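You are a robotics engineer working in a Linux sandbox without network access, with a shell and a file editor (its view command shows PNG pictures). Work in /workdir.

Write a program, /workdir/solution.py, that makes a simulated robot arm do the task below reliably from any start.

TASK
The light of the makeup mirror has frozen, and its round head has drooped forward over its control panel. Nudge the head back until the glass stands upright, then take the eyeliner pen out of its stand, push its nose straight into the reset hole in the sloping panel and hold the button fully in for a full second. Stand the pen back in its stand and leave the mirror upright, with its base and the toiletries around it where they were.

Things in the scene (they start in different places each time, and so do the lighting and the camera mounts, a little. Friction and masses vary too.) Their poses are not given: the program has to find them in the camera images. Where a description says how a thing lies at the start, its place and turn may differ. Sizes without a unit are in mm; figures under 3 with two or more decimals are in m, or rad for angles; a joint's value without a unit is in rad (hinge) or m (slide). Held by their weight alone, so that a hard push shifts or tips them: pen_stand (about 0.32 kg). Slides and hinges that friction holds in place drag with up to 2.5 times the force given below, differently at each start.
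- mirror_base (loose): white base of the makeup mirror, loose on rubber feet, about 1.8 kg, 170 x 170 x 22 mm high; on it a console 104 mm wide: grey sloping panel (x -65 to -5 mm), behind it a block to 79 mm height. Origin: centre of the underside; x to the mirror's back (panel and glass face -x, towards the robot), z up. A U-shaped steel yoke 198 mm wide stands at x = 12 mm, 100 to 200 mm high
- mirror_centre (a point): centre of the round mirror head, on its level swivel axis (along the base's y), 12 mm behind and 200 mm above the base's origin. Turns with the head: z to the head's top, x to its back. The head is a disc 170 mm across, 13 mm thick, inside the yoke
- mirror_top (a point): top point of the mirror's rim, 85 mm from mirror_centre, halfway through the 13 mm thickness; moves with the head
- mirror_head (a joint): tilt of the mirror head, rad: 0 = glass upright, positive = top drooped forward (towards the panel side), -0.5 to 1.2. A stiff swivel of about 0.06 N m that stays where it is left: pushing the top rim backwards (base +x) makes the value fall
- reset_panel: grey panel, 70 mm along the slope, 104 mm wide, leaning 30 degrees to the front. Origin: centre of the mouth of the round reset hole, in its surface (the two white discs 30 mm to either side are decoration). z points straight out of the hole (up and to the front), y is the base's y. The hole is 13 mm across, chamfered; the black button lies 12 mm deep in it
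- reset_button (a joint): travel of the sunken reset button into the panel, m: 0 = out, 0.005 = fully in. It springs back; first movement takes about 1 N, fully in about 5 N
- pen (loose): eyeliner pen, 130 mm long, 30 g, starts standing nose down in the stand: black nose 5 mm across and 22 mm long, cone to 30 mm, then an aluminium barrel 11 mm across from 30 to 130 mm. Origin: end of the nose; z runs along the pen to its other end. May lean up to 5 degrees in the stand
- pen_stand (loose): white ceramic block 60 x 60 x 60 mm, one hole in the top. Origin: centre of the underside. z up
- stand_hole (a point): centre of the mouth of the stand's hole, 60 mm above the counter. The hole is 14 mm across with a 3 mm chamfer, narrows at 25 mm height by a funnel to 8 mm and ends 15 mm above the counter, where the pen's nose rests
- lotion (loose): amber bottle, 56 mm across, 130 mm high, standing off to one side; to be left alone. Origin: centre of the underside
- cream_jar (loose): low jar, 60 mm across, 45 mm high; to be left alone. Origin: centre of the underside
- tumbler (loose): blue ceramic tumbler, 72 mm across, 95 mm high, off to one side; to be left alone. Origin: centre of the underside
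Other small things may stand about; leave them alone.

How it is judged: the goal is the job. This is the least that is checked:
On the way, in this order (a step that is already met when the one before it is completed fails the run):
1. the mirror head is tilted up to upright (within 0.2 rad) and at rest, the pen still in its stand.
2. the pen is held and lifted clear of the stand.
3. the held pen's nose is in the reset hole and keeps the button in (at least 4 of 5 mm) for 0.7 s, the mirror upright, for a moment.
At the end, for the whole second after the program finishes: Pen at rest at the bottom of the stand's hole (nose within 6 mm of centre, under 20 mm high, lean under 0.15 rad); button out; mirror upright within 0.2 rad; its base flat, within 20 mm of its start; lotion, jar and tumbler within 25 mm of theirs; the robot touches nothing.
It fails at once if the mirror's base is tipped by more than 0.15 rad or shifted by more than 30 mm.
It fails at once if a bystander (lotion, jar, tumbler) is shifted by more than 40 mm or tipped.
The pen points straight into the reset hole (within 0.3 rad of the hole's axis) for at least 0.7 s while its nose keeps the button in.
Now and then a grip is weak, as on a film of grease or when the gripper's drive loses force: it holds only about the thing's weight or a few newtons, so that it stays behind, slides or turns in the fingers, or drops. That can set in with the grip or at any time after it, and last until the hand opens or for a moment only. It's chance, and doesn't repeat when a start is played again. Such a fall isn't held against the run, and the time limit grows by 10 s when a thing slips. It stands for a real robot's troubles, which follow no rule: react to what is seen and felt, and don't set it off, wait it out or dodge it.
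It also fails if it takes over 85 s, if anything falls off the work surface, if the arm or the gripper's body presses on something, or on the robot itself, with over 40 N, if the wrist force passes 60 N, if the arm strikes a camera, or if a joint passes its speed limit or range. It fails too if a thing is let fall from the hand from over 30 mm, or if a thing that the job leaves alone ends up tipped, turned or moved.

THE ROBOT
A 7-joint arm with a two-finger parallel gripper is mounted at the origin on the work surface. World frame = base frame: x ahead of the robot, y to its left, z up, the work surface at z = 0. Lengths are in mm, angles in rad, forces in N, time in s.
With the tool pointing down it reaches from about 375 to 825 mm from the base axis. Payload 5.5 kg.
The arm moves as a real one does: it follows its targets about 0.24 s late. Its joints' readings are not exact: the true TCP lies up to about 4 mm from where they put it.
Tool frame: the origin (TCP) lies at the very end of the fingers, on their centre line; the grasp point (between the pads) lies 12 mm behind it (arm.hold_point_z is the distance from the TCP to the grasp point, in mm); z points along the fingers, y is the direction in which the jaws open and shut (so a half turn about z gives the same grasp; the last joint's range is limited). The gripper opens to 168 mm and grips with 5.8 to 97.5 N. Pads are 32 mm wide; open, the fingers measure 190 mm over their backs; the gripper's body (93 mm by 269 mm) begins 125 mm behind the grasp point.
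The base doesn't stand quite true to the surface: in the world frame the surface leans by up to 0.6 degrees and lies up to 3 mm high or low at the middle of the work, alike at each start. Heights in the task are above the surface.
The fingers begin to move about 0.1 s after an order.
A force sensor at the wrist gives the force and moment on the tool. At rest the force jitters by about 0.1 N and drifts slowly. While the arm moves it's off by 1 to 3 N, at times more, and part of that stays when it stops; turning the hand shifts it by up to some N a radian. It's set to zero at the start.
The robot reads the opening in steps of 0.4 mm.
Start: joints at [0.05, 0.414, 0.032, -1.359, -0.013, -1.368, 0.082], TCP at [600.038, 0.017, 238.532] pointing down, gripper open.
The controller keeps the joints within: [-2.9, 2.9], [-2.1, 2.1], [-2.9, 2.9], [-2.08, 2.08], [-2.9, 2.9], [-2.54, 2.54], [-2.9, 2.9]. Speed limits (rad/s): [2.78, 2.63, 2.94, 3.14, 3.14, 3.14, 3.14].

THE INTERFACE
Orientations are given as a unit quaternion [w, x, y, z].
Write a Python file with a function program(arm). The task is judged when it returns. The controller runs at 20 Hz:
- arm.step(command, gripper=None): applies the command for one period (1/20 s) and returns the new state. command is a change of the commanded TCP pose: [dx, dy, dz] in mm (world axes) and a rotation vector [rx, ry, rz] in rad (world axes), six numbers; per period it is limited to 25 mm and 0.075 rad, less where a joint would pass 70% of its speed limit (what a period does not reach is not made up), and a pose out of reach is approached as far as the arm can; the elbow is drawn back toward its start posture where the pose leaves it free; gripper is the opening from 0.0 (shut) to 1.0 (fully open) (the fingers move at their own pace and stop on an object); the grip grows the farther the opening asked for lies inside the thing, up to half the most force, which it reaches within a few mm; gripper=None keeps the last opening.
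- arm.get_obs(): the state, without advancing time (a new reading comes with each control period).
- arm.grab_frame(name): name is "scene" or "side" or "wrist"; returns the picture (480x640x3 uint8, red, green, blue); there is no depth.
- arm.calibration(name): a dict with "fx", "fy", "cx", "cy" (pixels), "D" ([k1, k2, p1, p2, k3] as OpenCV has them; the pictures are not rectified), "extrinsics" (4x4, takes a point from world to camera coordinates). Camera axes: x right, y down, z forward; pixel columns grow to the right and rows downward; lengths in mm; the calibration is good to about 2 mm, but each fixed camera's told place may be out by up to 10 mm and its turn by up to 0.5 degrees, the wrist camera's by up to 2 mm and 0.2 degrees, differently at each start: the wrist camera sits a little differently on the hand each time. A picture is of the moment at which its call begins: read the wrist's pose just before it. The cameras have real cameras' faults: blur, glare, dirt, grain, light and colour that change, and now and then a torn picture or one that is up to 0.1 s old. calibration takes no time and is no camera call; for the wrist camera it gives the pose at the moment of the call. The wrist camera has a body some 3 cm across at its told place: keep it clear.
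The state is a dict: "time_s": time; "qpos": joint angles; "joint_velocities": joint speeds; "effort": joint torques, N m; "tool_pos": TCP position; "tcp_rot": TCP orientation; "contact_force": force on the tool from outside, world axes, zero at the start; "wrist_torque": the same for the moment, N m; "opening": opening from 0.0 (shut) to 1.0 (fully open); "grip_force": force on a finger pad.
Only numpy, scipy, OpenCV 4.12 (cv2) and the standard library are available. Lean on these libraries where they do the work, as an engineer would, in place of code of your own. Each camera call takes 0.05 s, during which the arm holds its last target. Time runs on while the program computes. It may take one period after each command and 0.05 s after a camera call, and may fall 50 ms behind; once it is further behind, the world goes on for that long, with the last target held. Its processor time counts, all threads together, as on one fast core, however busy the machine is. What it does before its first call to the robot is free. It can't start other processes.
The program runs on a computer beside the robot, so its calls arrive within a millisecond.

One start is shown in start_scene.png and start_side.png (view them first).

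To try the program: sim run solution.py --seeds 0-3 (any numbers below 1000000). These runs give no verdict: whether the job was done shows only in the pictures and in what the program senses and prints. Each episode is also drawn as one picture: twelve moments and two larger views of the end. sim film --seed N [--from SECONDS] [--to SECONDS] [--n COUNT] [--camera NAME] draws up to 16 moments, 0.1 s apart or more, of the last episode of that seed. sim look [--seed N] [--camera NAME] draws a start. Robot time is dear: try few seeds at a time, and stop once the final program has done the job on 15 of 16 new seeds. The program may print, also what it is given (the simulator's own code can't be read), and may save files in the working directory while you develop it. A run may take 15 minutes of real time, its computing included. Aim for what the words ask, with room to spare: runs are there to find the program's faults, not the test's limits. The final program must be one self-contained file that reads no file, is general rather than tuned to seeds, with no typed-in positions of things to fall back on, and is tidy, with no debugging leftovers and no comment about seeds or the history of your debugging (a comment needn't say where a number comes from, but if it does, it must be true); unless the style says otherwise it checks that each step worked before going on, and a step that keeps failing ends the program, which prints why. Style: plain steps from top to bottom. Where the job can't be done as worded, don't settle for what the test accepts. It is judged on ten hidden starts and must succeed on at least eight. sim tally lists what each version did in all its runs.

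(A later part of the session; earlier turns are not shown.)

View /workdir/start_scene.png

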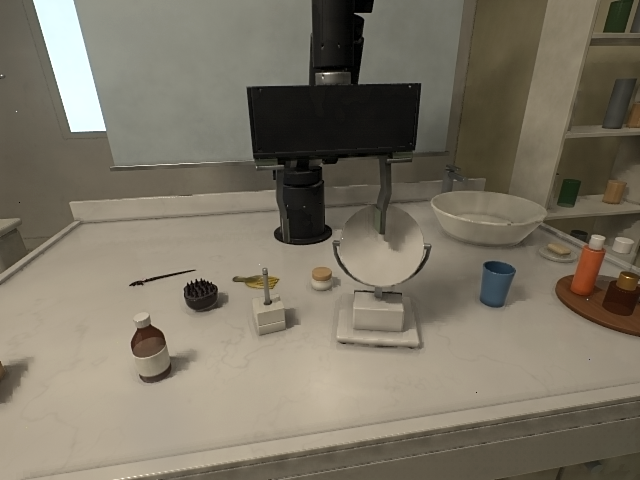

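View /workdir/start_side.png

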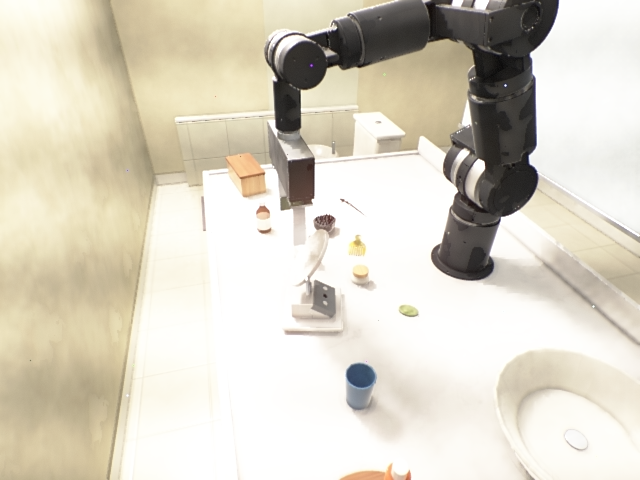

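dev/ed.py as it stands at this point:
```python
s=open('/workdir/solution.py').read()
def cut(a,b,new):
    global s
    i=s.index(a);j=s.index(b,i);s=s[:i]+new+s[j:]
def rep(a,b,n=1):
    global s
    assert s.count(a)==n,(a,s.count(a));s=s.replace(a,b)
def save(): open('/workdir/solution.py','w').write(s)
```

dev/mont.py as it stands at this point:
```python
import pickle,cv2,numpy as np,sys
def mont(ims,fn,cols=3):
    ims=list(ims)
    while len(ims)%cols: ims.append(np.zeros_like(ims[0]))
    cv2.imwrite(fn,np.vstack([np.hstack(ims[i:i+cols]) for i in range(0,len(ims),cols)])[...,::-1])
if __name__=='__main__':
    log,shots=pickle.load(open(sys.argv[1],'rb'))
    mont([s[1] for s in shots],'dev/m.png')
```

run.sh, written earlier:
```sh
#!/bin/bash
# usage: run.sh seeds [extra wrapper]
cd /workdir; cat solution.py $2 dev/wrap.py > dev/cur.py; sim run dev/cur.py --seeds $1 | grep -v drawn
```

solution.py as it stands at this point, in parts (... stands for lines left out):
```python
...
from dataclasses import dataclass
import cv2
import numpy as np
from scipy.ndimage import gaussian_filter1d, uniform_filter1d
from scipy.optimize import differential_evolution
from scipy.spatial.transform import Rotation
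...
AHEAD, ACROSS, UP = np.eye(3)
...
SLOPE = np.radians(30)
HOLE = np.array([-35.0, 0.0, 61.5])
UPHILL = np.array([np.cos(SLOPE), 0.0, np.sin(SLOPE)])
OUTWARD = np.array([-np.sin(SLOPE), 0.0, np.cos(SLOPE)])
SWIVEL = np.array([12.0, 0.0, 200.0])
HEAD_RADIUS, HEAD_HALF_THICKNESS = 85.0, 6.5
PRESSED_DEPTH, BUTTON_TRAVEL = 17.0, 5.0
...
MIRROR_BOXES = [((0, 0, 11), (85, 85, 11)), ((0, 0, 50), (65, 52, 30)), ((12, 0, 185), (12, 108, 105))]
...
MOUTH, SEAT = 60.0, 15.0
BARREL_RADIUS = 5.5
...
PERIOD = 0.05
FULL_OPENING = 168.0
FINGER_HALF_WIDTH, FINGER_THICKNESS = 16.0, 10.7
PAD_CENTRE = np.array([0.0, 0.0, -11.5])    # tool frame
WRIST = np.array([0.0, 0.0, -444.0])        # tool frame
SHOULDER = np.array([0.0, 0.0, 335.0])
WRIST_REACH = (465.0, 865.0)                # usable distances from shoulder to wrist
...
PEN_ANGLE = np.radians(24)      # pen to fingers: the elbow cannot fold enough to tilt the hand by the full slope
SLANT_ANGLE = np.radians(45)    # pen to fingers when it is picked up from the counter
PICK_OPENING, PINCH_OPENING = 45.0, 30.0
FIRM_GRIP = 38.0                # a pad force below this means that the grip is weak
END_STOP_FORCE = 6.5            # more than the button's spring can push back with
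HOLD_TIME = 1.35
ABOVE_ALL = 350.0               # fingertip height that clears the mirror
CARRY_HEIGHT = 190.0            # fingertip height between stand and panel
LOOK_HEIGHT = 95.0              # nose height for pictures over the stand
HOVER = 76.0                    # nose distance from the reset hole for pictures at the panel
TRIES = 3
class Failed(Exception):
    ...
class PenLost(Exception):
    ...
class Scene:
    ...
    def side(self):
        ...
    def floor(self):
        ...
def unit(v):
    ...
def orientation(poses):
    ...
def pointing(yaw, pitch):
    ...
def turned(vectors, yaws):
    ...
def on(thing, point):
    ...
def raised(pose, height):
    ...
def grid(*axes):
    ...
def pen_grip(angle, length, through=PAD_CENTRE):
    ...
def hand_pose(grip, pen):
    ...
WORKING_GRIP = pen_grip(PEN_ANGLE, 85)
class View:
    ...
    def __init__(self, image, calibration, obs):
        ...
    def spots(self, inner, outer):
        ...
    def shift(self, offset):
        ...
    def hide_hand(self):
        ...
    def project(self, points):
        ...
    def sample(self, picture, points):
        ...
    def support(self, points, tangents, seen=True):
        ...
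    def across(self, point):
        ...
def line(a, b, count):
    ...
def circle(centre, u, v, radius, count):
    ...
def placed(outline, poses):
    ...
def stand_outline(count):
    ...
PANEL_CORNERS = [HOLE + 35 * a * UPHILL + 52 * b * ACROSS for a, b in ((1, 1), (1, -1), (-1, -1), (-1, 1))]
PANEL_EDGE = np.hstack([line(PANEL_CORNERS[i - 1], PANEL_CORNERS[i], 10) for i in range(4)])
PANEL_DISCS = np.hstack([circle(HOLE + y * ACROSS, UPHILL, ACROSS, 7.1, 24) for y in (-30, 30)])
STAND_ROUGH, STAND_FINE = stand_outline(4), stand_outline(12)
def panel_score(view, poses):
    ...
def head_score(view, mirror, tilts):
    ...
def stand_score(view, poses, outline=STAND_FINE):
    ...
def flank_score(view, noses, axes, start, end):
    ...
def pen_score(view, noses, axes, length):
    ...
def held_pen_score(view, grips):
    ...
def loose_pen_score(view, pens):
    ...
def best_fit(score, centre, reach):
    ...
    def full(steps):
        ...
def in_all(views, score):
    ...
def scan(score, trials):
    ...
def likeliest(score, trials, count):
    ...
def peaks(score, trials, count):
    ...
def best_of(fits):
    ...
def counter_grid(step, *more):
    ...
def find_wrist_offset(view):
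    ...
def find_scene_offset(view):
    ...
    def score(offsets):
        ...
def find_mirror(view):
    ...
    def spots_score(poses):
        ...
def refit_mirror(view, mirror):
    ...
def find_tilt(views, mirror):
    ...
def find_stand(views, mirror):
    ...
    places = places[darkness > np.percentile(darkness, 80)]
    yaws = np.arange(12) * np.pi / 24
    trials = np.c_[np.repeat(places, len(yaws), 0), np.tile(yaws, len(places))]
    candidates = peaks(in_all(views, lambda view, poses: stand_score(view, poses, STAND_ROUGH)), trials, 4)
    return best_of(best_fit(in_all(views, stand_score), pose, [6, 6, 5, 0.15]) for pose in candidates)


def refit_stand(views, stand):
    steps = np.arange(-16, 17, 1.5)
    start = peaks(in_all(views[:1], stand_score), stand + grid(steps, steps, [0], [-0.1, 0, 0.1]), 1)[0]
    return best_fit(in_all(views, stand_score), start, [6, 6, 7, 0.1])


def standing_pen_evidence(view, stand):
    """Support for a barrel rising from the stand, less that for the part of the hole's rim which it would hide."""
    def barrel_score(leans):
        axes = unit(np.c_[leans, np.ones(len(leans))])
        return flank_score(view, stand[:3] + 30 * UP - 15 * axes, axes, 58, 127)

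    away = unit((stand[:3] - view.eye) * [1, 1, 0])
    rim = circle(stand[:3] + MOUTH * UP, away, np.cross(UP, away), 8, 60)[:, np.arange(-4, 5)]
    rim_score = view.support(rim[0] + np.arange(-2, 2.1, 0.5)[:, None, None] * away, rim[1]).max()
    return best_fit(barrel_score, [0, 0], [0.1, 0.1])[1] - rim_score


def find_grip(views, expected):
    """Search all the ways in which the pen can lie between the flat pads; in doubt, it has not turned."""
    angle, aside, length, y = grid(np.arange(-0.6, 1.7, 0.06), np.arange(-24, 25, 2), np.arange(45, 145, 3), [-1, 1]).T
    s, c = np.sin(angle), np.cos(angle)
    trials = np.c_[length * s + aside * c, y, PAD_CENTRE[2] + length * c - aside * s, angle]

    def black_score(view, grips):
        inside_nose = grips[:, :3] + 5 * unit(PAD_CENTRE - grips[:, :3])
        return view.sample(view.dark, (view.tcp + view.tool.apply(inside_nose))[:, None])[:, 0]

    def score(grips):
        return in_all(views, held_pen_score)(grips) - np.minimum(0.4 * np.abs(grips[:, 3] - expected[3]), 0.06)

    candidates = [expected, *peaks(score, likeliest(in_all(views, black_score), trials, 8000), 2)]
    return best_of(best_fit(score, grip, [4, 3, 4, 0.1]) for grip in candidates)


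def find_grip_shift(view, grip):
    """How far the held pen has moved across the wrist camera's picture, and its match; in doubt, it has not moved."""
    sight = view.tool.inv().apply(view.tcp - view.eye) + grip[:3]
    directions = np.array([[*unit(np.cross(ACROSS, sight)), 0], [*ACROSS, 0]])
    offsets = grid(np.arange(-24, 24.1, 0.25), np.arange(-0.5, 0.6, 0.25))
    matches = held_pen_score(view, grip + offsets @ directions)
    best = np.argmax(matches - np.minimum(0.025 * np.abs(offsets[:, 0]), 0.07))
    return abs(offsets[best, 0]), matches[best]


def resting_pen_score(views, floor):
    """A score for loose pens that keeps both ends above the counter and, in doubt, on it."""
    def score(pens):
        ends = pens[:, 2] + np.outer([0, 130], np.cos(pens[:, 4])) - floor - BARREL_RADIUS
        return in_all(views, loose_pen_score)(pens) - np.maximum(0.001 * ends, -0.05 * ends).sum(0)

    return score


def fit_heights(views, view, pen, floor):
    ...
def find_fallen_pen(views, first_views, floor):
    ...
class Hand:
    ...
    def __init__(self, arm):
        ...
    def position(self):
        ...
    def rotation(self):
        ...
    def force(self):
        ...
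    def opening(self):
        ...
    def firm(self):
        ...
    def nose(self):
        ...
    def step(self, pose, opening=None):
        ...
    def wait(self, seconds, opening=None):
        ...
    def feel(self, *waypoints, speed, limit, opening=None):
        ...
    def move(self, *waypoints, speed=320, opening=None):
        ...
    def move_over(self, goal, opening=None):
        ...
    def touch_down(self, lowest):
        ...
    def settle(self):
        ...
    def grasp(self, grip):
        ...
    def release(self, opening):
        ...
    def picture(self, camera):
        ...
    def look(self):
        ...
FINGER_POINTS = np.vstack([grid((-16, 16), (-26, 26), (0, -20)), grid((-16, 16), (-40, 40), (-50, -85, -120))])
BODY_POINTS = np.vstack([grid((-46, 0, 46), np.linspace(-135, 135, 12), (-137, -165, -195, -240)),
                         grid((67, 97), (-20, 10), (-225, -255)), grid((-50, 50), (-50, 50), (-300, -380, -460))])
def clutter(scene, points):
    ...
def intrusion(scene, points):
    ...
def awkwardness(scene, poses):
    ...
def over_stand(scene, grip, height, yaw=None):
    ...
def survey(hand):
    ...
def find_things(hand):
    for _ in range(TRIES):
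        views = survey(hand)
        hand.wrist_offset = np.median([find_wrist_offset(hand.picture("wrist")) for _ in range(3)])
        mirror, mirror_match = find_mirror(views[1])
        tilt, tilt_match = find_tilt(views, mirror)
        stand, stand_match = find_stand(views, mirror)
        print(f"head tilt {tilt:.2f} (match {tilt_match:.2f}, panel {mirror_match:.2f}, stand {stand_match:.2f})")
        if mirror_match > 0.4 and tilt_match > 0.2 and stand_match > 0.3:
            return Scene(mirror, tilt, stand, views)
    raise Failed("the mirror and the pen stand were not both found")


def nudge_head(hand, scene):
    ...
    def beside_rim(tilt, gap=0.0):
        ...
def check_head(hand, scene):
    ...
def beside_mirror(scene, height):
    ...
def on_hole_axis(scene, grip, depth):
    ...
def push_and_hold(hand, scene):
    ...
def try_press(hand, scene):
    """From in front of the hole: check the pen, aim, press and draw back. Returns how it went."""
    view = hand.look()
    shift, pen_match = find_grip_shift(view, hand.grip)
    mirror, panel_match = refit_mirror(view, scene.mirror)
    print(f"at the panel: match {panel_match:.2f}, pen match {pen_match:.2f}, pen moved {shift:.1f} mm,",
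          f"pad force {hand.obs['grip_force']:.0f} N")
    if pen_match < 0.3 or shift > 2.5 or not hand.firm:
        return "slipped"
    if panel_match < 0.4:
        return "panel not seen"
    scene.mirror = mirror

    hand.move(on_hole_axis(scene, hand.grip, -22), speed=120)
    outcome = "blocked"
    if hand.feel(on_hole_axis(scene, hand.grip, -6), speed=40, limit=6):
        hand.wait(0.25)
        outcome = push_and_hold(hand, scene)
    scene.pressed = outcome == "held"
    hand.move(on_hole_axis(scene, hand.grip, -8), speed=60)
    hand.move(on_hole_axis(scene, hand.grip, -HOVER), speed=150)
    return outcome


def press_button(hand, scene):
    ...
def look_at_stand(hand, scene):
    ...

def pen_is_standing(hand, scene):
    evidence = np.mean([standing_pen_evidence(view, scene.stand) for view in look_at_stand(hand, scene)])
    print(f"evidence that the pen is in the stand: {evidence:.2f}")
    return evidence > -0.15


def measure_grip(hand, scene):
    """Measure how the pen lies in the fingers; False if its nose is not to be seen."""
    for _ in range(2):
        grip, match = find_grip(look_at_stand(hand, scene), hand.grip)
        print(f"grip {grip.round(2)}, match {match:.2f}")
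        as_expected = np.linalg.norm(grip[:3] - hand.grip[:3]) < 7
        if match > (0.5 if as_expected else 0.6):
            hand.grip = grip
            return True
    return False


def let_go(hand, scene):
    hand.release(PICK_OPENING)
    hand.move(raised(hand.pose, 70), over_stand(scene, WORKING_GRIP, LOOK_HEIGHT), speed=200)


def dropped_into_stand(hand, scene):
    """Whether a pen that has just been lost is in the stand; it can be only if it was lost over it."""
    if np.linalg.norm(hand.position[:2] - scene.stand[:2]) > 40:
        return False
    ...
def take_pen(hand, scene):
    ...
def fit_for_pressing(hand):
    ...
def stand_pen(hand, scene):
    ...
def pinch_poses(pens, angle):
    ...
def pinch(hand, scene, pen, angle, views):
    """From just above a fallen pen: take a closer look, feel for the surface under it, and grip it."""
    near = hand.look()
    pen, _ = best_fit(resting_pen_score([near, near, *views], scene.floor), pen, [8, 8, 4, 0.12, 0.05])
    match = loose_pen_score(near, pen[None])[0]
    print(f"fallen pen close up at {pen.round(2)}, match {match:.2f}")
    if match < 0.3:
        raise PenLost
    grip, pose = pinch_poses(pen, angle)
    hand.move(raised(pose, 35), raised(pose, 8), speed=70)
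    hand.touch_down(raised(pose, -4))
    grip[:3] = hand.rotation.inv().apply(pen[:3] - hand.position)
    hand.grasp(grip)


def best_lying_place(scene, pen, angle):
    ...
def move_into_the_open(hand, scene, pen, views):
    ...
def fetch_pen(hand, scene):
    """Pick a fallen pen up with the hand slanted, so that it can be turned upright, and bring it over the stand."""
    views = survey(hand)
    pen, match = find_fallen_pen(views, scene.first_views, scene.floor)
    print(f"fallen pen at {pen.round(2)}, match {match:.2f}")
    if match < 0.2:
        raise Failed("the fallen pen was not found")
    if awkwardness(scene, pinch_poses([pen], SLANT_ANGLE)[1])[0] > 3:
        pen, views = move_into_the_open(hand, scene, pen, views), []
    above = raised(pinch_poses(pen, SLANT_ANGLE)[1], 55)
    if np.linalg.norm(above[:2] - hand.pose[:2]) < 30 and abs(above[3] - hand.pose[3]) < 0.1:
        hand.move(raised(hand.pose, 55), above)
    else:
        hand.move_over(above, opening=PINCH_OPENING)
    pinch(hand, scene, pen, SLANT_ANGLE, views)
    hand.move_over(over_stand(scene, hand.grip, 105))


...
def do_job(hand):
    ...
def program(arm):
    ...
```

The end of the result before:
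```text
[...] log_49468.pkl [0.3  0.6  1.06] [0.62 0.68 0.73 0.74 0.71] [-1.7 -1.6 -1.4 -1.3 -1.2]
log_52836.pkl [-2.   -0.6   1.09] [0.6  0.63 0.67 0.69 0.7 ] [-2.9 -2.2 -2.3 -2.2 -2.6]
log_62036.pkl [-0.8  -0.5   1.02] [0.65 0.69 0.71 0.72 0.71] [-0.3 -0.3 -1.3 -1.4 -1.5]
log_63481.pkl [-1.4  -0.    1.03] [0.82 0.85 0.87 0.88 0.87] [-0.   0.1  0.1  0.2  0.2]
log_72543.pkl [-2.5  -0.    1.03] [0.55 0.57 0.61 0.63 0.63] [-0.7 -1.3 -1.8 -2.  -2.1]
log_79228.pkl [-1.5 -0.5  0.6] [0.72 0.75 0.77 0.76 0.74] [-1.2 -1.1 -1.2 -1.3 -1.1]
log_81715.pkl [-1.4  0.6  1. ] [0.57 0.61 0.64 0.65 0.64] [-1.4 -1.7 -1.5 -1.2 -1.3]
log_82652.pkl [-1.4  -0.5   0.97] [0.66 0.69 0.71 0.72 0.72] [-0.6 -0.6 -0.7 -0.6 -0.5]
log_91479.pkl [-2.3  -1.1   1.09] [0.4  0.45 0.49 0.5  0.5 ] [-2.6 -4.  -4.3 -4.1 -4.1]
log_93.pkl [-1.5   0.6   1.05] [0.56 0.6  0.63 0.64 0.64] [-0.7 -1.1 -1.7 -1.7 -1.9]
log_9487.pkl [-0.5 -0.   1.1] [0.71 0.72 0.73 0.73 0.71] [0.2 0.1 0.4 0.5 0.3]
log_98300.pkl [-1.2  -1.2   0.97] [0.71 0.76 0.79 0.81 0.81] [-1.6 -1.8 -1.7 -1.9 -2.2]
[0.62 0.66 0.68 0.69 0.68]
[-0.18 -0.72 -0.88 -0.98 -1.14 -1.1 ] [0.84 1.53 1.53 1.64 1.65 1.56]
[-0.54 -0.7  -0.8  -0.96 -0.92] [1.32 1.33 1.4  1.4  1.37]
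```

```bash
cd /workdir/dev; python3 - <<'E'
from ed import *
cut("def find_grip_shift","def resting_pen_score","")
rep("def find_grip(views",'''def slide_grip(view, grip, reach, doubt):
    """Move a grip across the wrist camera's picture to where the pen is seen; each mm has to gain `doubt`."""
    sight = view.tool.inv().apply(view.tcp - view.eye) + grip[:3]
    directions = np.array([[*unit(np.cross(ACROSS, sight)), 0], [*ACROSS, 0]])
    offsets = grid(np.arange(-reach, reach + 0.1, 0.25), np.arange(-0.5, 0.6, 0.25))
    grips = grip + offsets @ directions
    matches = held_pen_score(view, grips)
    best = np.argmax(matches - doubt * np.minimum(np.abs(offsets[:, 0]), 3))
    return grips[best], matches[best]


def find_grip(views''')
rep('''    return best_of(best_fit(score, grip, [4, 3, 4, 0.1]) for grip in candidates)
''','''    grip, match = best_of(best_fit(score, grip, [4, 3, 4, 0.1]) for grip in candidates)
    # The holes are aimed at with the wrist camera, so it decides everything but the distance.
    return slide_grip(views[0], grip, 5, 0.005)[0], match
''')
cut("def refit_stand","def standing_pen_evidence",'''def refit_stand(views, stand):
    """Both views give the height; the wrist view, which comes first, gives the place."""
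    from_wrist = in_all(views[:1], stand_score)
    steps = np.arange(-16, 17, 1.5)
    start = peaks(from_wrist, stand + grid(steps, steps, [0], [-0.1, 0, 0.1]), 1)[0]
    pose, match = best_fit(in_all(views, stand_score), start, [6, 6, 7, 0.1])
    return best_fit(from_wrist, pose, [4, 4, 0, 0.03])[0], match


''')
rep("    shift, pen_match = find_grip_shift(view, hand.grip)\n","    seen, pen_match = slide_grip(view, hand.grip, 24, 0.025)\n    shift = np.linalg.norm(seen - hand.grip)\n")
rep("shift > 2.5","shift > 3.5")
rep("hand.grip, -6), speed=40","hand.grip, -8), speed=40")
rep('''hand.move(on_hole_axis(scene, hand.grip, -22), speed=120)''','''hand.move(on_hole_axis(scene, hand.grip, -24), speed=120)''')
rep('''print(f"grip {grip.round(2)}, match {match:.2f}")''','''print(f"nose at x {grip[0]:.1f}, z {grip[2]:.1f} in the hand, angle {grip[3]:.2f} (match {match:.2f})")''')
rep('''print(f"fallen pen close up at {pen.round(2)}, match {match:.2f}")''','''print(f"fallen pen from close up: match {match:.2f}")''')
rep('''print(f"fallen pen at {pen.round(2)}, match {match:.2f}")''','''print(f"fallen pen at x {pen[0]:.0f}, y {pen[1]:.0f} (match {match:.2f})")''')
save()
E
cat > t11.py <<'E'
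import sys;sys.path.insert(0,'..')
import pickle,glob
from solution import *
np.set_printoptions(precision=2,suppress=True,linewidth=200)
for fn in sorted(glob.glob('log_*')):
    log,sh=pickle.load(open(fn,'rb'));S=[i for i,s in enumerate(sh) if s[0]=='scene']
    if len(S)<3 or sh[S[0]][3]['opening']<.2 or sh[S[1]][3]['opening']>.1: continue
    off=find_wrist_offset(View(*sh[2][1:]));so=find_scene_offset(View(*sh[S[0]][1:]))
    def V(i):
        v=View(*sh[i][1:]);v.shift(v.tool.apply(off*ACROSS) if sh[i][0]=='wrist' else so);return v.hide_hand()
    A,B=[View(*s[1:]).hide_hand() for s in sh[:2]];m,_=find_mirror(B);st,_=find_stand([A,B],m)
    s0,_=refit_stand([V(S[0]-1),V(S[0])],st);w,f=V(S[1]-1),V(S[1]);s1,_=refit_stand([w,f],s0);g,q=find_grip([w,f],WORKING_GRIP)
    nose=w.tcp+w.tool.apply(g[:3]);h=V(S[1]+1);r=slide_grip(h,g,24,.025)
    print(fn,g,round(q,2),'nose-stand',nose-s1[:3],'dstand',(s1-s0)[:3],'hover',np.linalg.norm(r[0]-g).round(1) if S[2]-S[1]==3 and sh[S[1]+1][3]['opening']<.1 else '-')
E
OMP_NUM_THREADS=1 python3 t11.py; cd ..; sim run solution.py --seeds 202,105 | grep -v "drawn\|printed"
```

```text
log_1805.pkl [35.59  0.17 65.37  0.42] 0.91 nose-stand [-1.2   0.47 95.55] dstand [1.68 0.79 0.12] hover -
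log_25250.pkl [ 53.89  -0.33 105.36   0.43] 0.76 nose-stand [ 1.51 -2.88 52.45] dstand [ 0.4   0.37 -1.2 ] hover -
log_26153.pkl [35.98  0.26 67.41  0.41] 0.93 nose-stand [-0.06  0.64 95.52] dstand [ 0.89  0.5  -0.96] hover 0.0
log_28635.pkl [31.23  0.13 58.49  0.41] 0.69 nose-stand [  2.35  -3.14 104.25] dstand [-3.46 -1.05 -0.94] hover -
log_31317.pkl [34.16  0.02 63.35  0.41] 0.81 nose-stand [ 0.6  -1.25 97.95] dstand [ 0.78  0.06 -0.27] hover 1.5
log_40531.pkl [34.52  0.23 62.86  0.39] 0.85 nose-stand [  0.12  -2.9  100.2 ] dstand [0.12 0.53 0.04] hover 0.0
log_4223.pkl [35.03  0.05 70.18  0.42] 0.9 nose-stand [-0.72 -0.22 93.99] dstand [0.8  1.09 0.65] hover 0.0
log_47192.pkl [35.07  0.35 65.42  0.41] 0.94 nose-stand [-0.02  1.56 96.47] dstand [ 2.39  0.42 -0.61] hover 0.0
log_49468.pkl [33.33  0.12 63.17  0.39] 0.88 nose-stand [-0.24 -0.8  98.15] dstand [ 0.46  0.43 -0.05] hover 0.0
log_52836.pkl [34.28  0.28 64.99  0.41] 0.8 nose-stand [  0.49  -4.1  103.35] dstand [0.07 0.46 0.41] hover 0.0
log_62036.pkl [35.49  0.04 65.26  0.41] 0.81 nose-stand [ 0.07  1.23 97.13] dstand [ 2.46  0.12 -1.16] hover -
log_63481.pkl [35.91 -0.04 69.32  0.41] 0.96 nose-stand [-1.25  0.84 95.21] dstand [ 1.5   1.04 -0.02] hover 0.2
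log_72543.pkl [32.37  0.09 63.73  0.39] 0.75 nose-stand [ 0.06 -0.33 97.56] dstand [0.12 0.04 0.44] hover 0.0
log_79228.pkl [35.35  0.55 64.39  0.41] 0.94 nose-stand [-0.78  0.88 96.44] dstand [1.67 0.8  0.3 ] hover 0.2
log_81715.pkl [33.31 -0.02 67.66  0.39] 0.8 nose-stand [ 1.53 -0.91 97.2 ] dstand [-1.93  0.5  -0.93] hover 2.7
log_82652.pkl [35.84  0.17 64.65  0.42] 0.89 nose-stand [ 0.01  1.3  95.98] dstand [0.45 0.59 0.22] hover 0.0
log_91479.pkl [30.1   0.17 62.98  0.42] 0.75 nose-stand [-0.8  -2.   97.23] dstand [2.06 0.7  2.39] hover 0.0
log_93.pkl [32.74  0.3  62.89  0.4 ] 0.85 nose-stand [ 0.42 -0.77 98.22] dstand [-0.24  0.6   0.4 ] hover 0.0
log_9487.pkl [35.54  0.07 65.62  0.42] 0.94 nose-stand [-1.19  0.2  94.46] dstand [1.51 0.44 0.06] hover 0.0
log_98300.pkl [35.19  0.41 61.    0.42] 0.67 nose-stand [-0.03  2.64 98.52] dstand [0.79 0.22 1.29] hover 14.8
seed 202: ran (38.18 s, 1.33 s of it while the program computed)
  peaks (forces smoothed over 0.04 s; joint_speed as a share of its limit): {'wrist_N': 11.97, 'joint_speed': 0.54}
    head tilt 0.61 (match 0.40, panel 0.91, stand 0.54)
    head tilt 0.00 (match 0.40, panel 0.86)
    evidence that the pen is in the stand: 0.39
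    nose at x 33.7, z 62.7 in the hand, angle 0.42 (match 0.79)
    at the panel: match 0.91, pen match 0.84, pen moved 0.0 mm, pad force 49 N
    button held in for 1.4 s at 9.8 N, 18.5 mm deep
    press: held
    nose at x 33.8, z 62.9 in the hand, angle 0.42 (match 0.79)
    nose lowered to 19 mm
    evidence that the pen is in the stand: 0.43
    done: mirror upright, button pressed, pen back in its stand
seed 105: ran (38.68 s, 1.38 s of it while the program computed)
  peaks (forces smoothed over 0.04 s; joint_speed as a share of its limit): {'wrist_N': 10.48, 'joint_speed': 0.54}
    head tilt 0.51 (match 0.42, panel 0.94, stand 0.62)
    head tilt -0.03 (match 0.44, panel 0.89)
    evidence that the pen is in the stand: 0.75
    nose at x 33.7, z 63.0 in the hand, angle 0.39 (match 0.88)
    at the panel: match 0.94, pen match 0.54, pen moved 0.0 mm, pad force 49 N
    button held in for 1.4 s at 9.6 N, 19.6 mm deep
    press: held
    nose at x 33.7, z 63.0 in the hand, angle 0.39 (match 0.88)
    nose lowered to 19 mm
    evidence that the pen is in the stand: 0.73
    done: mirror upright, button pressed, pen back in its stand
2 run
```

```bash
cd /workdir/dev; cat > t12.py <<'E'
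import sys;sys.path.insert(0,'..')
import pickle,glob
from solution import *
from mont import mont
np.set_printoptions(precision=2,suppress=True,linewidth=200)
ims=[]
for t in (52836,28635,40531):
    log,sh=pickle.load(open(f'log_{t}.pkl','rb'));S=[i for i,s in enumerate(sh) if s[0]=='scene']
    off=find_wrist_offset(View(*sh[2][1:]));so=find_scene_offset(View(*sh[S[0]][1:]))
    def V(i):
        v=View(*sh[i][1:]);v.shift(v.tool.apply(off*ACROSS) if sh[i][0]=='wrist' else so);return v.hide_hand()
    A,B=[View(*s[1:]).hide_hand() for s in sh[:2]];m,_=find_mirror(B);st,_=find_stand([A,B],m)
    s0,_=refit_stand([V(S[0]-1),V(S[0])],st);w,f=V(S[1]-1),V(S[1]);s1,_=refit_stand([w,f],s0);g,q=find_grip([w,f],WORKING_GRIP);print(s1,so,f.eye)
    for i,v,r in ((S[1]-1,w,90),(S[1],f,60)):
        P=np.vstack([placed(STAND_FINE[0],s1[None])[0][0],v.tcp+v.tool.apply(g[:3]-np.outer([0,22,30,58],[np.sin(g[3]),0,np.cos(g[3])])),v.tcp+v.tool.apply(grid((-16,16),(-v.gap-10.7,v.gap+10.7),(0,-20)))])
        u=np.int32(v.project(s1[:3]+[0,0,85]));im=sh[i][1];k=640/(2*r)
        im=cv2.resize((im[u[1]-r:u[1]+r,u[0]-r:u[0]+r]*(235/np.percentile(im,98))).clip(0,255).astype(np.uint8),(640,640),interpolation=cv2.INTER_CUBIC)
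        for x in (v.project(P)-u+r+.5)*k: cv2.circle(im,tuple(np.int32(x)),1,(255,0,0),-1)
        ims.append(im)
mont(ims[::2]+ims[1::2],'m.png',3)
E
python3 t12.py
```

View /workdir/dev/m.png

```text
[ 586.35 -190.33   -7.54    1.43] [ 1.35 -0.81 -2.57] [1204.75 -121.32  474.39]
[ 548.65 -182.68   -8.51    1.19] [-1.87 -5.4   4.66] [1167.52 -100.32  490.39]
[ 658.07 -123.88   -4.43    1.11] [-0.81  5.02  1.19] [1189.89 -117.45  492.89]
```

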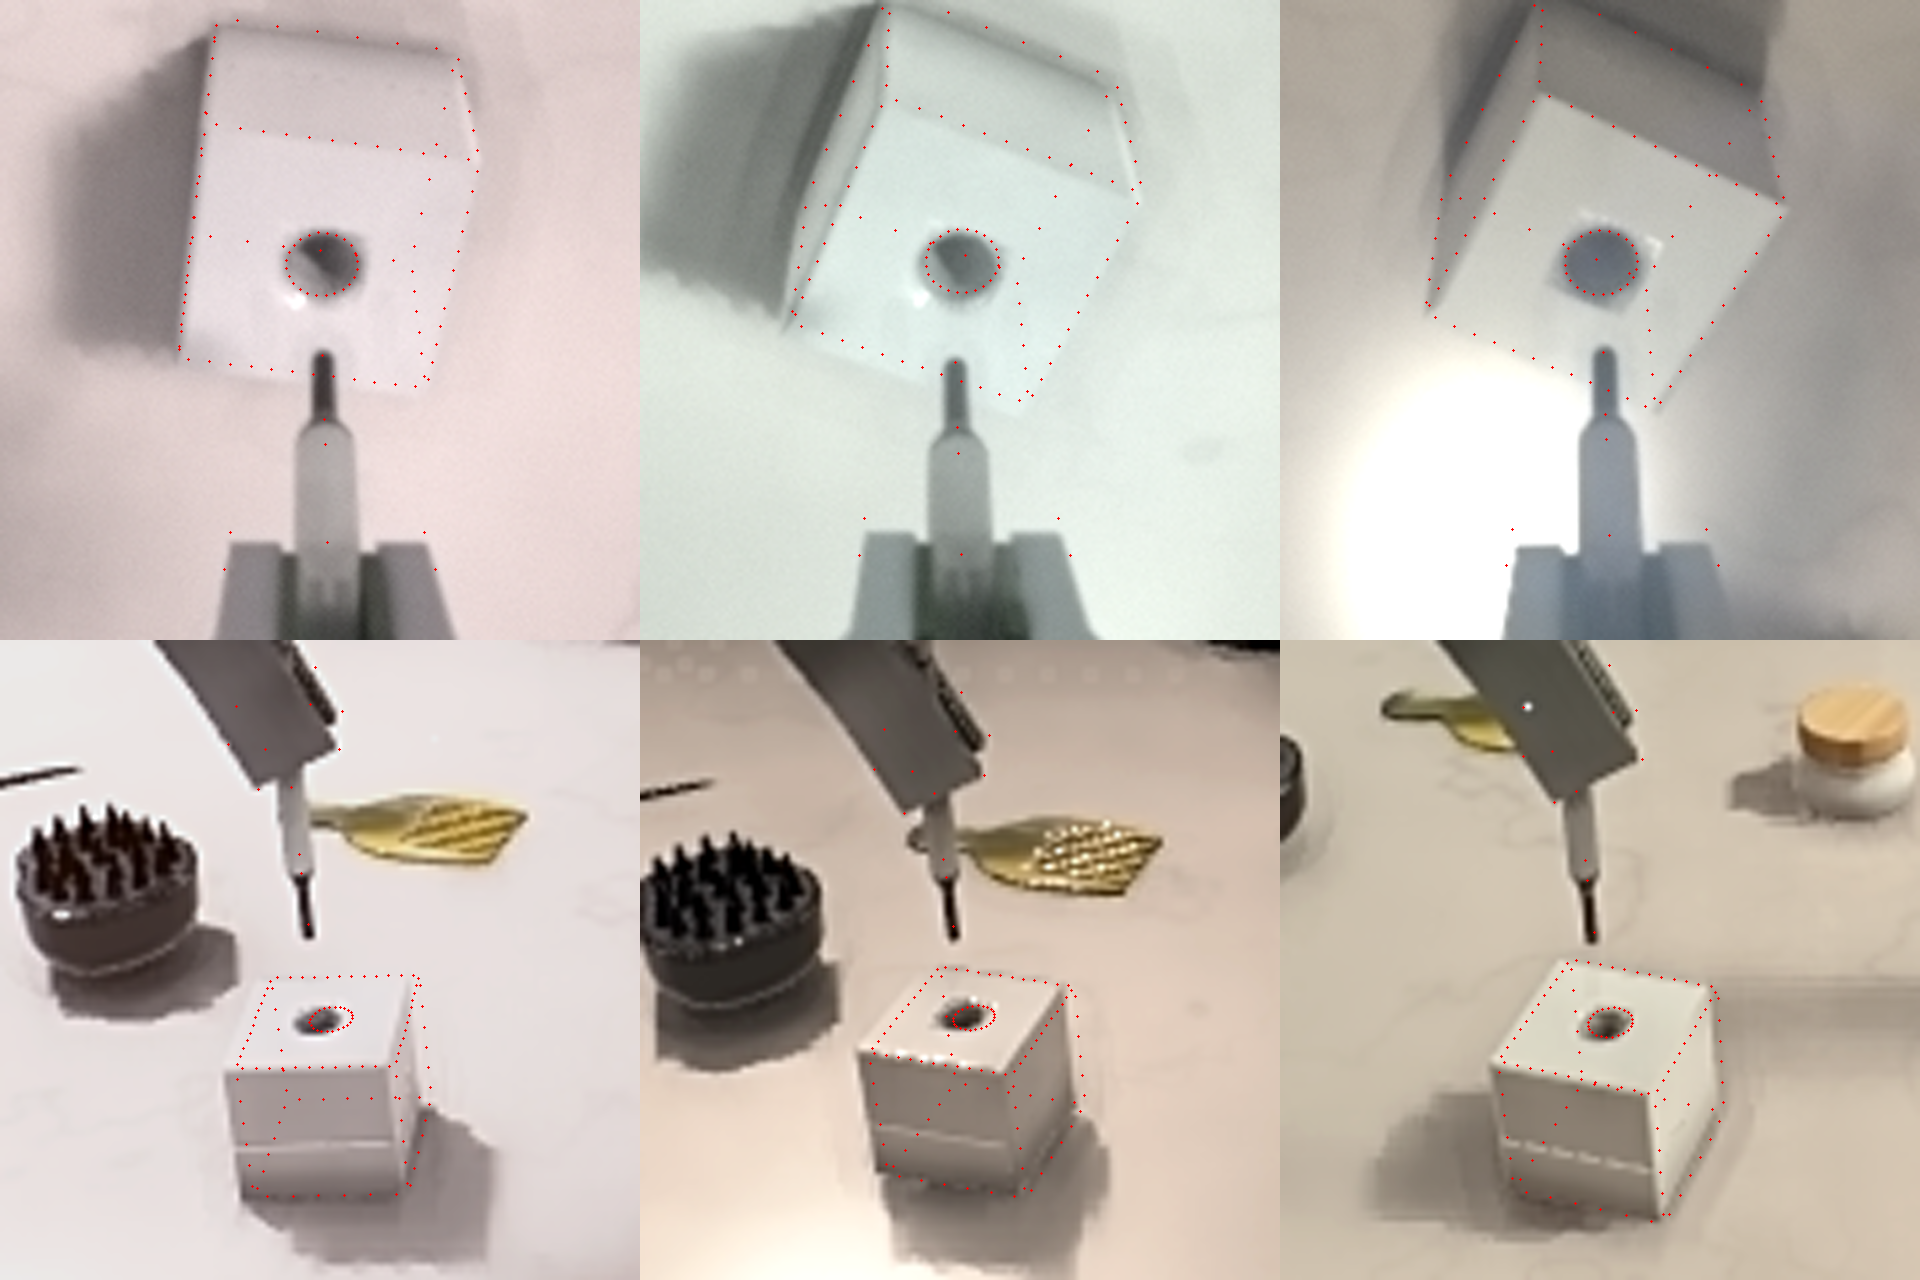

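```bash
cd /workdir/dev; cat > t13.py <<'E'
import sys;sys.path.insert(0,'..')
import pickle,glob
from solution import *
np.set_printoptions(precision=1,suppress=True,linewidth=200)
R=[]
for fn in sorted(glob.glob('log_*')):
    log,sh=pickle.load(open(fn,'rb'));S=[i for i,s in enumerate(sh) if s[0]=='scene']
    if len(S)<3 or sh[S[0]][3]['opening']<.2 or sh[S[1]][3]['opening']>.1 or '25250' in fn: continue
    off=find_wrist_offset(View(*sh[2][1:]));so=find_scene_offset(View(*sh[S[0]][1:]))
    def V(i):
        v=View(*sh[i][1:]);v.shift(v.tool.apply(off*ACROSS) if sh[i][0]=='wrist' else so);return v.hide_hand()
    A,B=[View(*s[1:]).hide_hand() for s in sh[:2]];m,_=find_mirror(B);st,_=find_stand([A,B],m)
    s0,_=refit_stand([V(S[0]-1),V(S[0])],st);w,f=V(S[1]-1),V(S[1]);s1,_=refit_stand([w,f],s0);g,q=find_grip([w,f],WORKING_GRIP)
    nose=w.tcp+w.tool.apply(g[:3]);J=lambda:best_fit(in_all([w,f],stand_score),s1,[6,6,7,.05])[0];s2=J()
    d=f.across(nose);dt=np.c_[f.tool.inv().apply(d),[0,0]];o,_=best_fit(lambda o:held_pen_score(f,g+o@dt),[0,0],[6,6]);f.shift(o@d)
    s3=J();s4,_=refit_stand([w,f],s1)
    r=np.array([nose-s[:3]-95*UP for s in (s1,s2,s3,s4)]);R.append(r);print(fn,o,*r)
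R=np.array(R);L=np.linalg.norm(R[...,:2],axis=2);print(L.mean(0),L.max(0),R[...,2].mean(0),R[...,2].std(0))
E
OMP_NUM_THREADS=1 python3 t13.py
```

```text
log_1805.pkl [-0.2 -0.7] [-1.2  0.5  0.5] [-1.2  0.3  0.7] [-1.3  0.4  1.3] [-1.1  0.6  1.2]
log_26153.pkl [-0.2 -0.2] [-0.1  0.6  0.5] [-1.2  0.2  0.5] [-1.2  0.1  0.7] [-0.1  0.7  0.5]
log_28635.pkl [-0.1  5.1] [ 2.3 -3.1  9.2] [3.8 0.5 9. ] [ 1.6 -0.5  2.2] [ 1.4 -1.3  2.3]
log_31317.pkl [-0.6  1.8] [ 0.6 -1.2  2.9] [ 0.4 -0.7  3.1] [ 0.5 -0.5  1.5] [ 0.6 -0.5  1.4]
log_40531.pkl [-0.8  3.6] [ 0.1 -2.9  5.2] [-0.1 -2.4  5.1] [ 0.3 -0.9  1.3] [ 0.1 -1.   1.2]
log_4223.pkl [-1.1 -2.3] [-0.7 -0.2 -1. ] [-0.7 -0.  -1.3] [-1.1  0.8  0.9] [-1.1  1.   0.6]
log_47192.pkl [0.1 0.6] [-0.   1.6  1.5] [-0.6  1.1  1.5] [-0.5  0.9  0.8] [0.1 1.2 0.5]
log_49468.pkl [-0.5  0.5] [-0.2 -0.8  3.1] [-0.4 -0.4  3. ] [-0.3 -0.3  2.5] [-0.2 -0.6  2.6]
log_52836.pkl [-0.3  5.8] [ 0.5 -4.1  8.4] [ 0.5 -0.4  8.3] [ 0.2 -0.5  1.7] [ 0.2 -0.9  1.5]
log_62036.pkl [0.2 0.7] [0.1 1.2 2.1] [-0.1  0.9  2.1] [-0.1  0.4  1.2] [0.1 0.9 1.4]
log_63481.pkl [-0.  -0.1] [-1.3  0.8  0.2] [-1.3  0.8  0.4] [-1.3  0.9  0.3] [-1.3  1.   0.4]
log_72543.pkl [-0.9  1.3] [ 0.1 -0.3  2.6] [0.  0.6 2.4] [0.1 0.5 1.5] [0.  0.4 1.3]
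log_79228.pkl [0.1 0.1] [-0.8  0.9  1.4] [-0.9  0.7  1.4] [-0.9  0.5  1.3] [-0.7  0.7  1.3]
log_81715.pkl [-0.5  1. ] [ 1.5 -0.9  2.2] [0.2 0.6 2.2] [1.3 0.2 1.8] [ 1.5 -0.2  0.8]
log_82652.pkl [0.2 0.3] [0.  1.3 1. ] [0.  1.1 1. ] [0.  1.1 0.7] [-0.   1.2  0.8]
log_91479.pkl [-2.9  2.3] [-0.8 -2.   2.2] [-0.9 -1.9  2.3] [-0.9 -0.8  0.3] [-0.4 -1.   0.3]
log_93.pkl [-1.3  1.6] [ 0.4 -0.8  3.2] [-0.  -0.4  3.3] [ 0.1 -0.1  1.9] [ 0.5 -0.2  2. ]
log_9487.pkl [-0.1 -0.4] [-1.2  0.2 -0.5] [-1.2  0.1 -0.6] [-1.3  0.3 -0. ] [-1.3  0.4 -0. ]
log_98300.pkl [0.4 2.1] [-0.   2.6  3.5] [-0.1  1.9  3.4] [-0.7  0.9  0.7] [-0.   1.1  0.7]
[1.7 1.3 1.  1.1] [4.1 3.8 1.6 2. ] [2.5 2.5 1.2 1.1] [2.6 2.6 0.7 0.7]
```

```bash
cd /workdir/dev; python3 - <<'E'
from ed import *
cut("def measure_grip","def let_go",'''def measure_grip(hand, scene):
    """Measure how the pen lies in the fingers, and the stand against it; False if the nose is not to be seen."""
    for _ in range(2):
        views = look_at_stand(hand, scene)
        grip, match = find_grip(views, hand.grip)
        print(f"nose at x {grip[0]:.1f}, z {grip[2]:.1f} in the hand, angle {grip[3]:.2f} (match {match:.2f})")
        as_expected = np.linalg.norm(grip[:3] - hand.grip[:3]) < 7
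        if match > (0.5 if as_expected else 0.6):
            hand.grip = grip
            views[1].shift(find_nose_offset(views[1], grip))
            scene.stand, _ = refit_stand(views, scene.stand)
            return True
    return False


''')
rep("def resting_pen_score",'''def find_nose_offset(view, grip):
    """How far from its measured place a fixed camera sees the held pen."""
    directions = view.across(view.tcp)
    in_hand = np.c_[view.tool.inv().apply(directions), [0, 0]]
    return best_fit(lambda offsets: held_pen_score(view, grip + offsets @ in_hand), [0, 0], [6, 6])[0] @ directions


def resting_pen_score''')
save()
E
cd ..; awk 'length>120' solution.py; md5sum solution.py; sim run solution.py --seeds 300-307 | grep -v "drawn\|printed"
```

```text
c6138ccc38260df764d95301ab9d2225  solution.py
seed 300: ran (37.9 s, 1.55 s of it while the program computed)
  peaks (forces smoothed over 0.04 s; joint_speed as a share of its limit): {'wrist_N': 19.85, 'joint_speed': 0.54}
    head tilt 0.52 (match 0.32, panel 1.00, stand 0.68)
    head tilt 0.05 (match 0.38, panel 0.86)
    evidence that the pen is in the stand: 0.81
    nose at x 35.5, z 65.5 in the hand, angle 0.42 (match 0.93)
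    at the panel: match 0.96, pen match 0.87, pen moved 0.0 mm, pad force 49 N
    button held in for 1.4 s at 8.7 N, 17.7 mm deep
    press: held
    nose at x 35.8, z 65.3 in the hand, angle 0.42 (match 0.94)
    nose lowered to 19 mm
    evidence that the pen is in the stand: 0.64
    done: mirror upright, button pressed, pen back in its stand
seed 301: ran (37.52 s, 1.52 s of it while the program computed)
  peaks (forces smoothed over 0.04 s; joint_speed as a share of its limit): {'wrist_N': 15.94, 'joint_speed': 0.54}
    head tilt 0.48 (match 0.37, panel 0.81, stand 0.62)
    head tilt 0.02 (match 0.37, panel 0.83)
    evidence that the pen is in the stand: 0.70
    nose at x 35.9, z 63.3 in the hand, angle 0.42 (match 0.92)
    at the panel: match 0.90, pen match 0.86, pen moved 0.0 mm, pad force 49 N
    button held in for 1.4 s at 15.8 N, 18.6 mm deep
    press: held
    nose at x 36.2, z 63.4 in the hand, angle 0.42 (match 0.92)
    nose lowered to 19 mm
    evidence that the pen is in the stand: 0.76
    done: mirror upright, button pressed, pen back in its stand
seed 302: ran (38.56 s, 1.46 s of it while the program computed)
  peaks (forces smoothed over 0.04 s; joint_speed as a share of its limit): {'wrist_N': 16.93, 'joint_speed': 0.54}
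    head tilt 0.61 (match 0.40, panel 0.98, stand 0.64)
    head tilt 0.07 (match 0.37, panel 0.90)
    evidence that the pen is in the stand: 0.73
    nose at x 35.6, z 64.9 in the hand, angle 0.38 (match 0.84)
    at the panel: match 1.01, pen match 0.90, pen moved 0.0 mm, pad force 49 N
    button held in for 1.4 s at 16.4 N, 18.4 mm deep
    press: held
    nose at x 36.1, z 64.8 in the hand, angle 0.39 (match 0.82)
    nose lowered to 19 mm
    evidence that the pen is in the stand: 0.80
    done: mirror upright, button pressed, pen back in its stand
seed 303: ran (38.77 s, 1.57 s of it while the program computed)
  peaks (forces smoothed over 0.04 s; joint_speed as a share of its limit): {'wrist_N': 17.73, 'joint_speed': 0.54}
    head tilt 0.58 (match 0.23, panel 0.87, stand 0.59)
    head tilt 0.03 (match 0.32, panel 0.81)
    evidence that the pen is in the stand: 0.32
    nose at x 35.2, z 65.6 in the hand, angle 0.40 (match 0.83)
    at the panel: match 0.88, pen match 0.84, pen moved 0.0 mm, pad force 49 N
    button held in for 1.4 s at 13.4 N, 20.5 mm deep
    press: held
    nose at x 36.2, z 65.7 in the hand, angle 0.40 (match 0.84)
    nose lowered to 19 mm
    evidence that the pen is in the stand: 0.56
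    done: mirror upright, button pressed, pen back in its stand
seed 304: ran (38.41 s, 1.61 s of it while the program computed)
  peaks (forces smoothed over 0.04 s; joint_speed as a share of its limit): {'wrist_N': 11.04, 'joint_speed': 0.54}
    head tilt 0.62 (match 0.27, panel 0.92, stand 0.72)
    head tilt -0.05 (match 0.44, panel 0.89)
    evidence that the pen is in the stand: 0.77
    nose at x 33.8, z 64.6 in the hand, angle 0.41 (match 0.89)
    at the panel: match 0.94, pen match 0.68, pen moved 0.2 mm, pad force 49 N
    button held in for 1.4 s at 9.6 N, 19.0 mm deep
    press: held
    nose at x 33.8, z 65.0 in the hand, angle 0.41 (match 0.91)
    nose lowered to 19 mm
    evidence that the pen is in the stand: 0.78
    done: mirror upright, button pressed, pen back in its stand
seed 305: ran (37.88 s, 1.53 s of it while the program computed)
  peaks (forces smoothed over 0.04 s; joint_speed as a share of its limit): {'wrist_N': 16.71, 'joint_speed': 0.54}
    head tilt 0.66 (match 0.37, panel 0.90, stand 0.71)
    head tilt 0.02 (match 0.47, panel 0.88)
    evidence that the pen is in the stand: 0.74
    nose at x 35.4, z 66.9 in the hand, angle 0.42 (match 0.93)
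    at the panel: match 0.93, pen match 0.91, pen moved 0.0 mm, pad force 49 N
    button held in for 1.4 s at 16.6 N, 19.2 mm deep
    press: held
    nose at x 36.2, z 67.0 in the hand, angle 0.42 (match 0.93)
    nose lowered to 19 mm
    evidence that the pen is in the stand: 0.70
    done: mirror upright, button pressed, pen back in its stand
seed 306: ran (38.11 s, 1.56 s of it while the program computed)
  peaks (forces smoothed over 0.04 s; joint_speed as a share of its limit): {'wrist_N': 16.01, 'joint_speed': 0.54}
    head tilt 0.46 (match 0.34, panel 0.84, stand 0.59)
    head tilt 0.02 (match 0.37, panel 0.85)
    evidence that the pen is in the stand: 0.51
    nose at x 35.8, z 65.4 in the hand, angle 0.42 (match 0.90)
    at the panel: match 0.85, pen match 0.85, pen moved 0.0 mm, pad force 49 N
    button held in for 1.4 s at 15.4 N, 18.4 mm deep
    press: held
    nose at x 37.0, z 65.9 in the hand, angle 0.42 (match 0.93)
    nose lowered to 19 mm
    evidence that the pen is in the stand: 0.49
    done: mirror upright, button pressed, pen back in its stand
seed 307: ran (38.38 s, 1.53 s of it while the program computed)
  peaks (forces smoothed over 0.04 s; joint_speed as a share of its limit): {'wrist_N': 11.99, 'joint_speed': 0.54}
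    head tilt 0.56 (match 0.38, panel 0.90, stand 0.63)
    head tilt -0.03 (match 0.39, panel 0.86)
    evidence that the pen is in the stand: 0.47
    nose at x 34.5, z 64.5 in the hand, angle 0.41 (match 0.82)
    at the panel: match 0.91, pen match 0.83, pen moved 0.2 mm, pad force 49 N
    button held in for 1.4 s at 9.6 N, 19.2 mm deep
    press: held
    nose at x 37.0, z 66.3 in the hand, angle 0.39 (match 0.85)
    nose lowered to 19 mm
    evidence that the pen is in the stand: 0.38
    done: mirror upright, button pressed, pen back in its stand
8 run
```

```bash
cd /workdir/dev; cat > t14.py <<'E'
import sys;sys.path.insert(0,'..')
import pickle,glob
from solution import *
np.set_printoptions(precision=2,suppress=True,linewidth=200)
T=np.arange(-.5,1.2,.01);R=[]
for fn in sorted(glob.glob('log_*')):
    log,sh=pickle.load(open(fn,'rb'));V=[View(*s[1:]).hide_hand() for s in sh[:2]];m,_=find_mirror(V[1]);r=[]
    for offs in ([np.zeros(4)],np.c_[grid((-2.5,0,2.5),(-2.5,0,2.5)),np.zeros((9,2))]):
        s=gaussian_filter1d(np.mean([np.max([head_score(v,m+o,T) for o in offs],0) for v in V],0),2);t=T[s.argmax()]
        r+=[t,s.max(),s[np.abs(T-t)>.15].max()]
    R.append(r);print(fn,np.array(r))
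R=np.array(R);print((R[:,1]/R[:,2]).min(),(R[:,4]/R[:,5]).min(),R.min(0),R.max(0))
E
OMP_NUM_THREADS=1 python3 t14.py
```

```text
log_1805.pkl [0.71 0.32 0.2  0.71 0.44 0.27]
log_21218.pkl [0.64 0.3  0.18 0.65 0.47 0.23]
log_25250.pkl [0.67 0.31 0.2  0.66 0.35 0.26]
log_26153.pkl [0.56 0.33 0.26 0.6  0.42 0.32]
log_27160.pkl [0.42 0.35 0.22 0.46 0.45 0.31]
log_28635.pkl [0.59 0.41 0.22 0.6  0.5  0.26]
log_31317.pkl [0.65 0.42 0.22 0.65 0.47 0.26]
log_32447.pkl [0.68 0.38 0.2  0.71 0.44 0.26]
log_40531.pkl [0.69 0.41 0.22 0.71 0.46 0.27]
log_4223.pkl [0.67 0.34 0.2  0.68 0.42 0.24]
log_47192.pkl [0.53 0.35 0.22 0.55 0.44 0.27]
log_49468.pkl [0.51 0.42 0.22 0.51 0.44 0.25]
log_52836.pkl [0.49 0.35 0.16 0.5  0.39 0.23]
log_62036.pkl [0.48 0.32 0.23 0.5  0.4  0.28]
log_63477.pkl [0.55 0.49 0.26 0.55 0.52 0.31]
log_63481.pkl [0.63 0.26 0.2  0.6  0.33 0.23]
log_72543.pkl [0.54 0.38 0.22 0.52 0.47 0.25]
log_73627.pkl [0.58 0.45 0.22 0.58 0.47 0.3 ]
log_79228.pkl [0.42 0.36 0.22 0.45 0.44 0.3 ]
log_81715.pkl [0.59 0.41 0.21 0.59 0.48 0.27]
log_82652.pkl [0.61 0.39 0.23 0.62 0.47 0.3 ]
log_91479.pkl [0.61 0.4  0.26 0.61 0.49 0.32]
log_93.pkl [0.69 0.43 0.27 0.68 0.48 0.3 ]
log_9487.pkl [0.68 0.33 0.21 0.71 0.42 0.25]
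log_98300.pkl [0.48 0.34 0.21 0.49 0.46 0.26]
1.2643995440092075 1.31096927816739 [0.42 0.26 0.16 0.45 0.33 0.23] [0.71 0.49 0.27 0.71 0.52 0.32]
```

```bash
cd /workdir/dev; python3 - <<'E'
from ed import *
rep("tilt_match > 0.2 and","tilt_match > 0.15 and")
save()
E
t(){ sed "s/DELAYS/($1)/g" drop2.tpl > drop.py; ./run.sh $2 dev/drop.py | grep -v "printed\|head tilt"; }; t "2.7,8" 13; t "2.9,2" 202
```

```text
seed 13: ran (80.45 s, 3.5 s of it while the program computed)
  peaks (forces smoothed over 0.04 s; joint_speed as a share of its limit): {'wrist_N': 19.8, 'joint_speed': 0.56}
    [13.2] evidence that the pen is in the stand: 0.42
    [16.8] nose at x 35.1, z 68.4 in the hand, angle 0.39 (match 0.93)
    [17.6] INJECTED DROP 2.7 [618.59 168.91 186.88]
    [18.2] the pen is not in the fingers
    [22.9] fallen pen at x 591, y 83 (match 0.86)
    [26.0] fallen pen from close up: match 0.75
    [39.3] fallen pen from close up: match 0.73
    [47.3] nose at x 44.3, z 52.2 in the hand, angle 0.79 (match 0.85)
    [51.7] nose lowered to 19 mm
    [54.2] evidence that the pen is in the stand: 0.46
    [57.8] nose at x 34.2, z 66.5 in the hand, angle 0.36 (match 0.93)
    [60.5] at the panel: match 0.92, pen match 0.93, pen moved 0.0 mm, pad force 49 N
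    [68.2] button held in for 1.4 s at 8.5 N, 20.7 mm deep
    [70.0] press: held
    [72.9] nose at x 34.4, z 66.9 in the hand, angle 0.36 (match 0.84)
    [77.4] nose lowered to 19 mm
    [79.1] evidence that the pen is in the stand: 0.41
    [79.1] done: mirror upright, button pressed, pen back in its stand
    [79.1] LOG 94426
1 run
seed 202: ran (54.36 s, 2.21 s of it while the program computed)
  peaks (forces smoothed over 0.04 s; joint_speed as a share of its limit): {'wrist_N': 10.62, 'joint_speed': 0.54}
    [12.9] evidence that the pen is in the stand: 0.42
    [16.5] nose at x 33.4, z 62.3 in the hand, angle 0.41 (match 0.78)
    [17.5] INJECTED DROP 2.9 [ 624.88 -109.19  188.44]
    [19.1] at the panel: match 0.90, pen match 0.72, pen moved 15.0 mm, pad force 49 N
    [19.1] press: slipped
    [21.8] nose at x 43.9, z 105.2 in the hand, angle 0.39 (match 0.89)
    [26.1] nose lowered to 19 mm
    [27.9] evidence that the pen is in the stand: 0.45
    [29.8] weak grip of 5 N, gripping again
    [32.5] nose at x 35.1, z 66.4 in the hand, angle 0.41 (match 0.83)
    [35.1] at the panel: match 0.93, pen match 0.87, pen moved 0.0 mm, pad force 49 N
    [42.4] button held in for 1.4 s at 9.9 N, 17.5 mm deep
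    [44.2] press: held
    [46.9] nose at x 35.0, z 66.3 in the hand, angle 0.41 (match 0.84)
    [51.4] nose lowered to 19 mm
    [53.1] evidence that the pen is in the stand: 0.42
    [53.1] done: mirror upright, button pressed, pen back in its stand
    [53.1] LOG 91479
1 run
```

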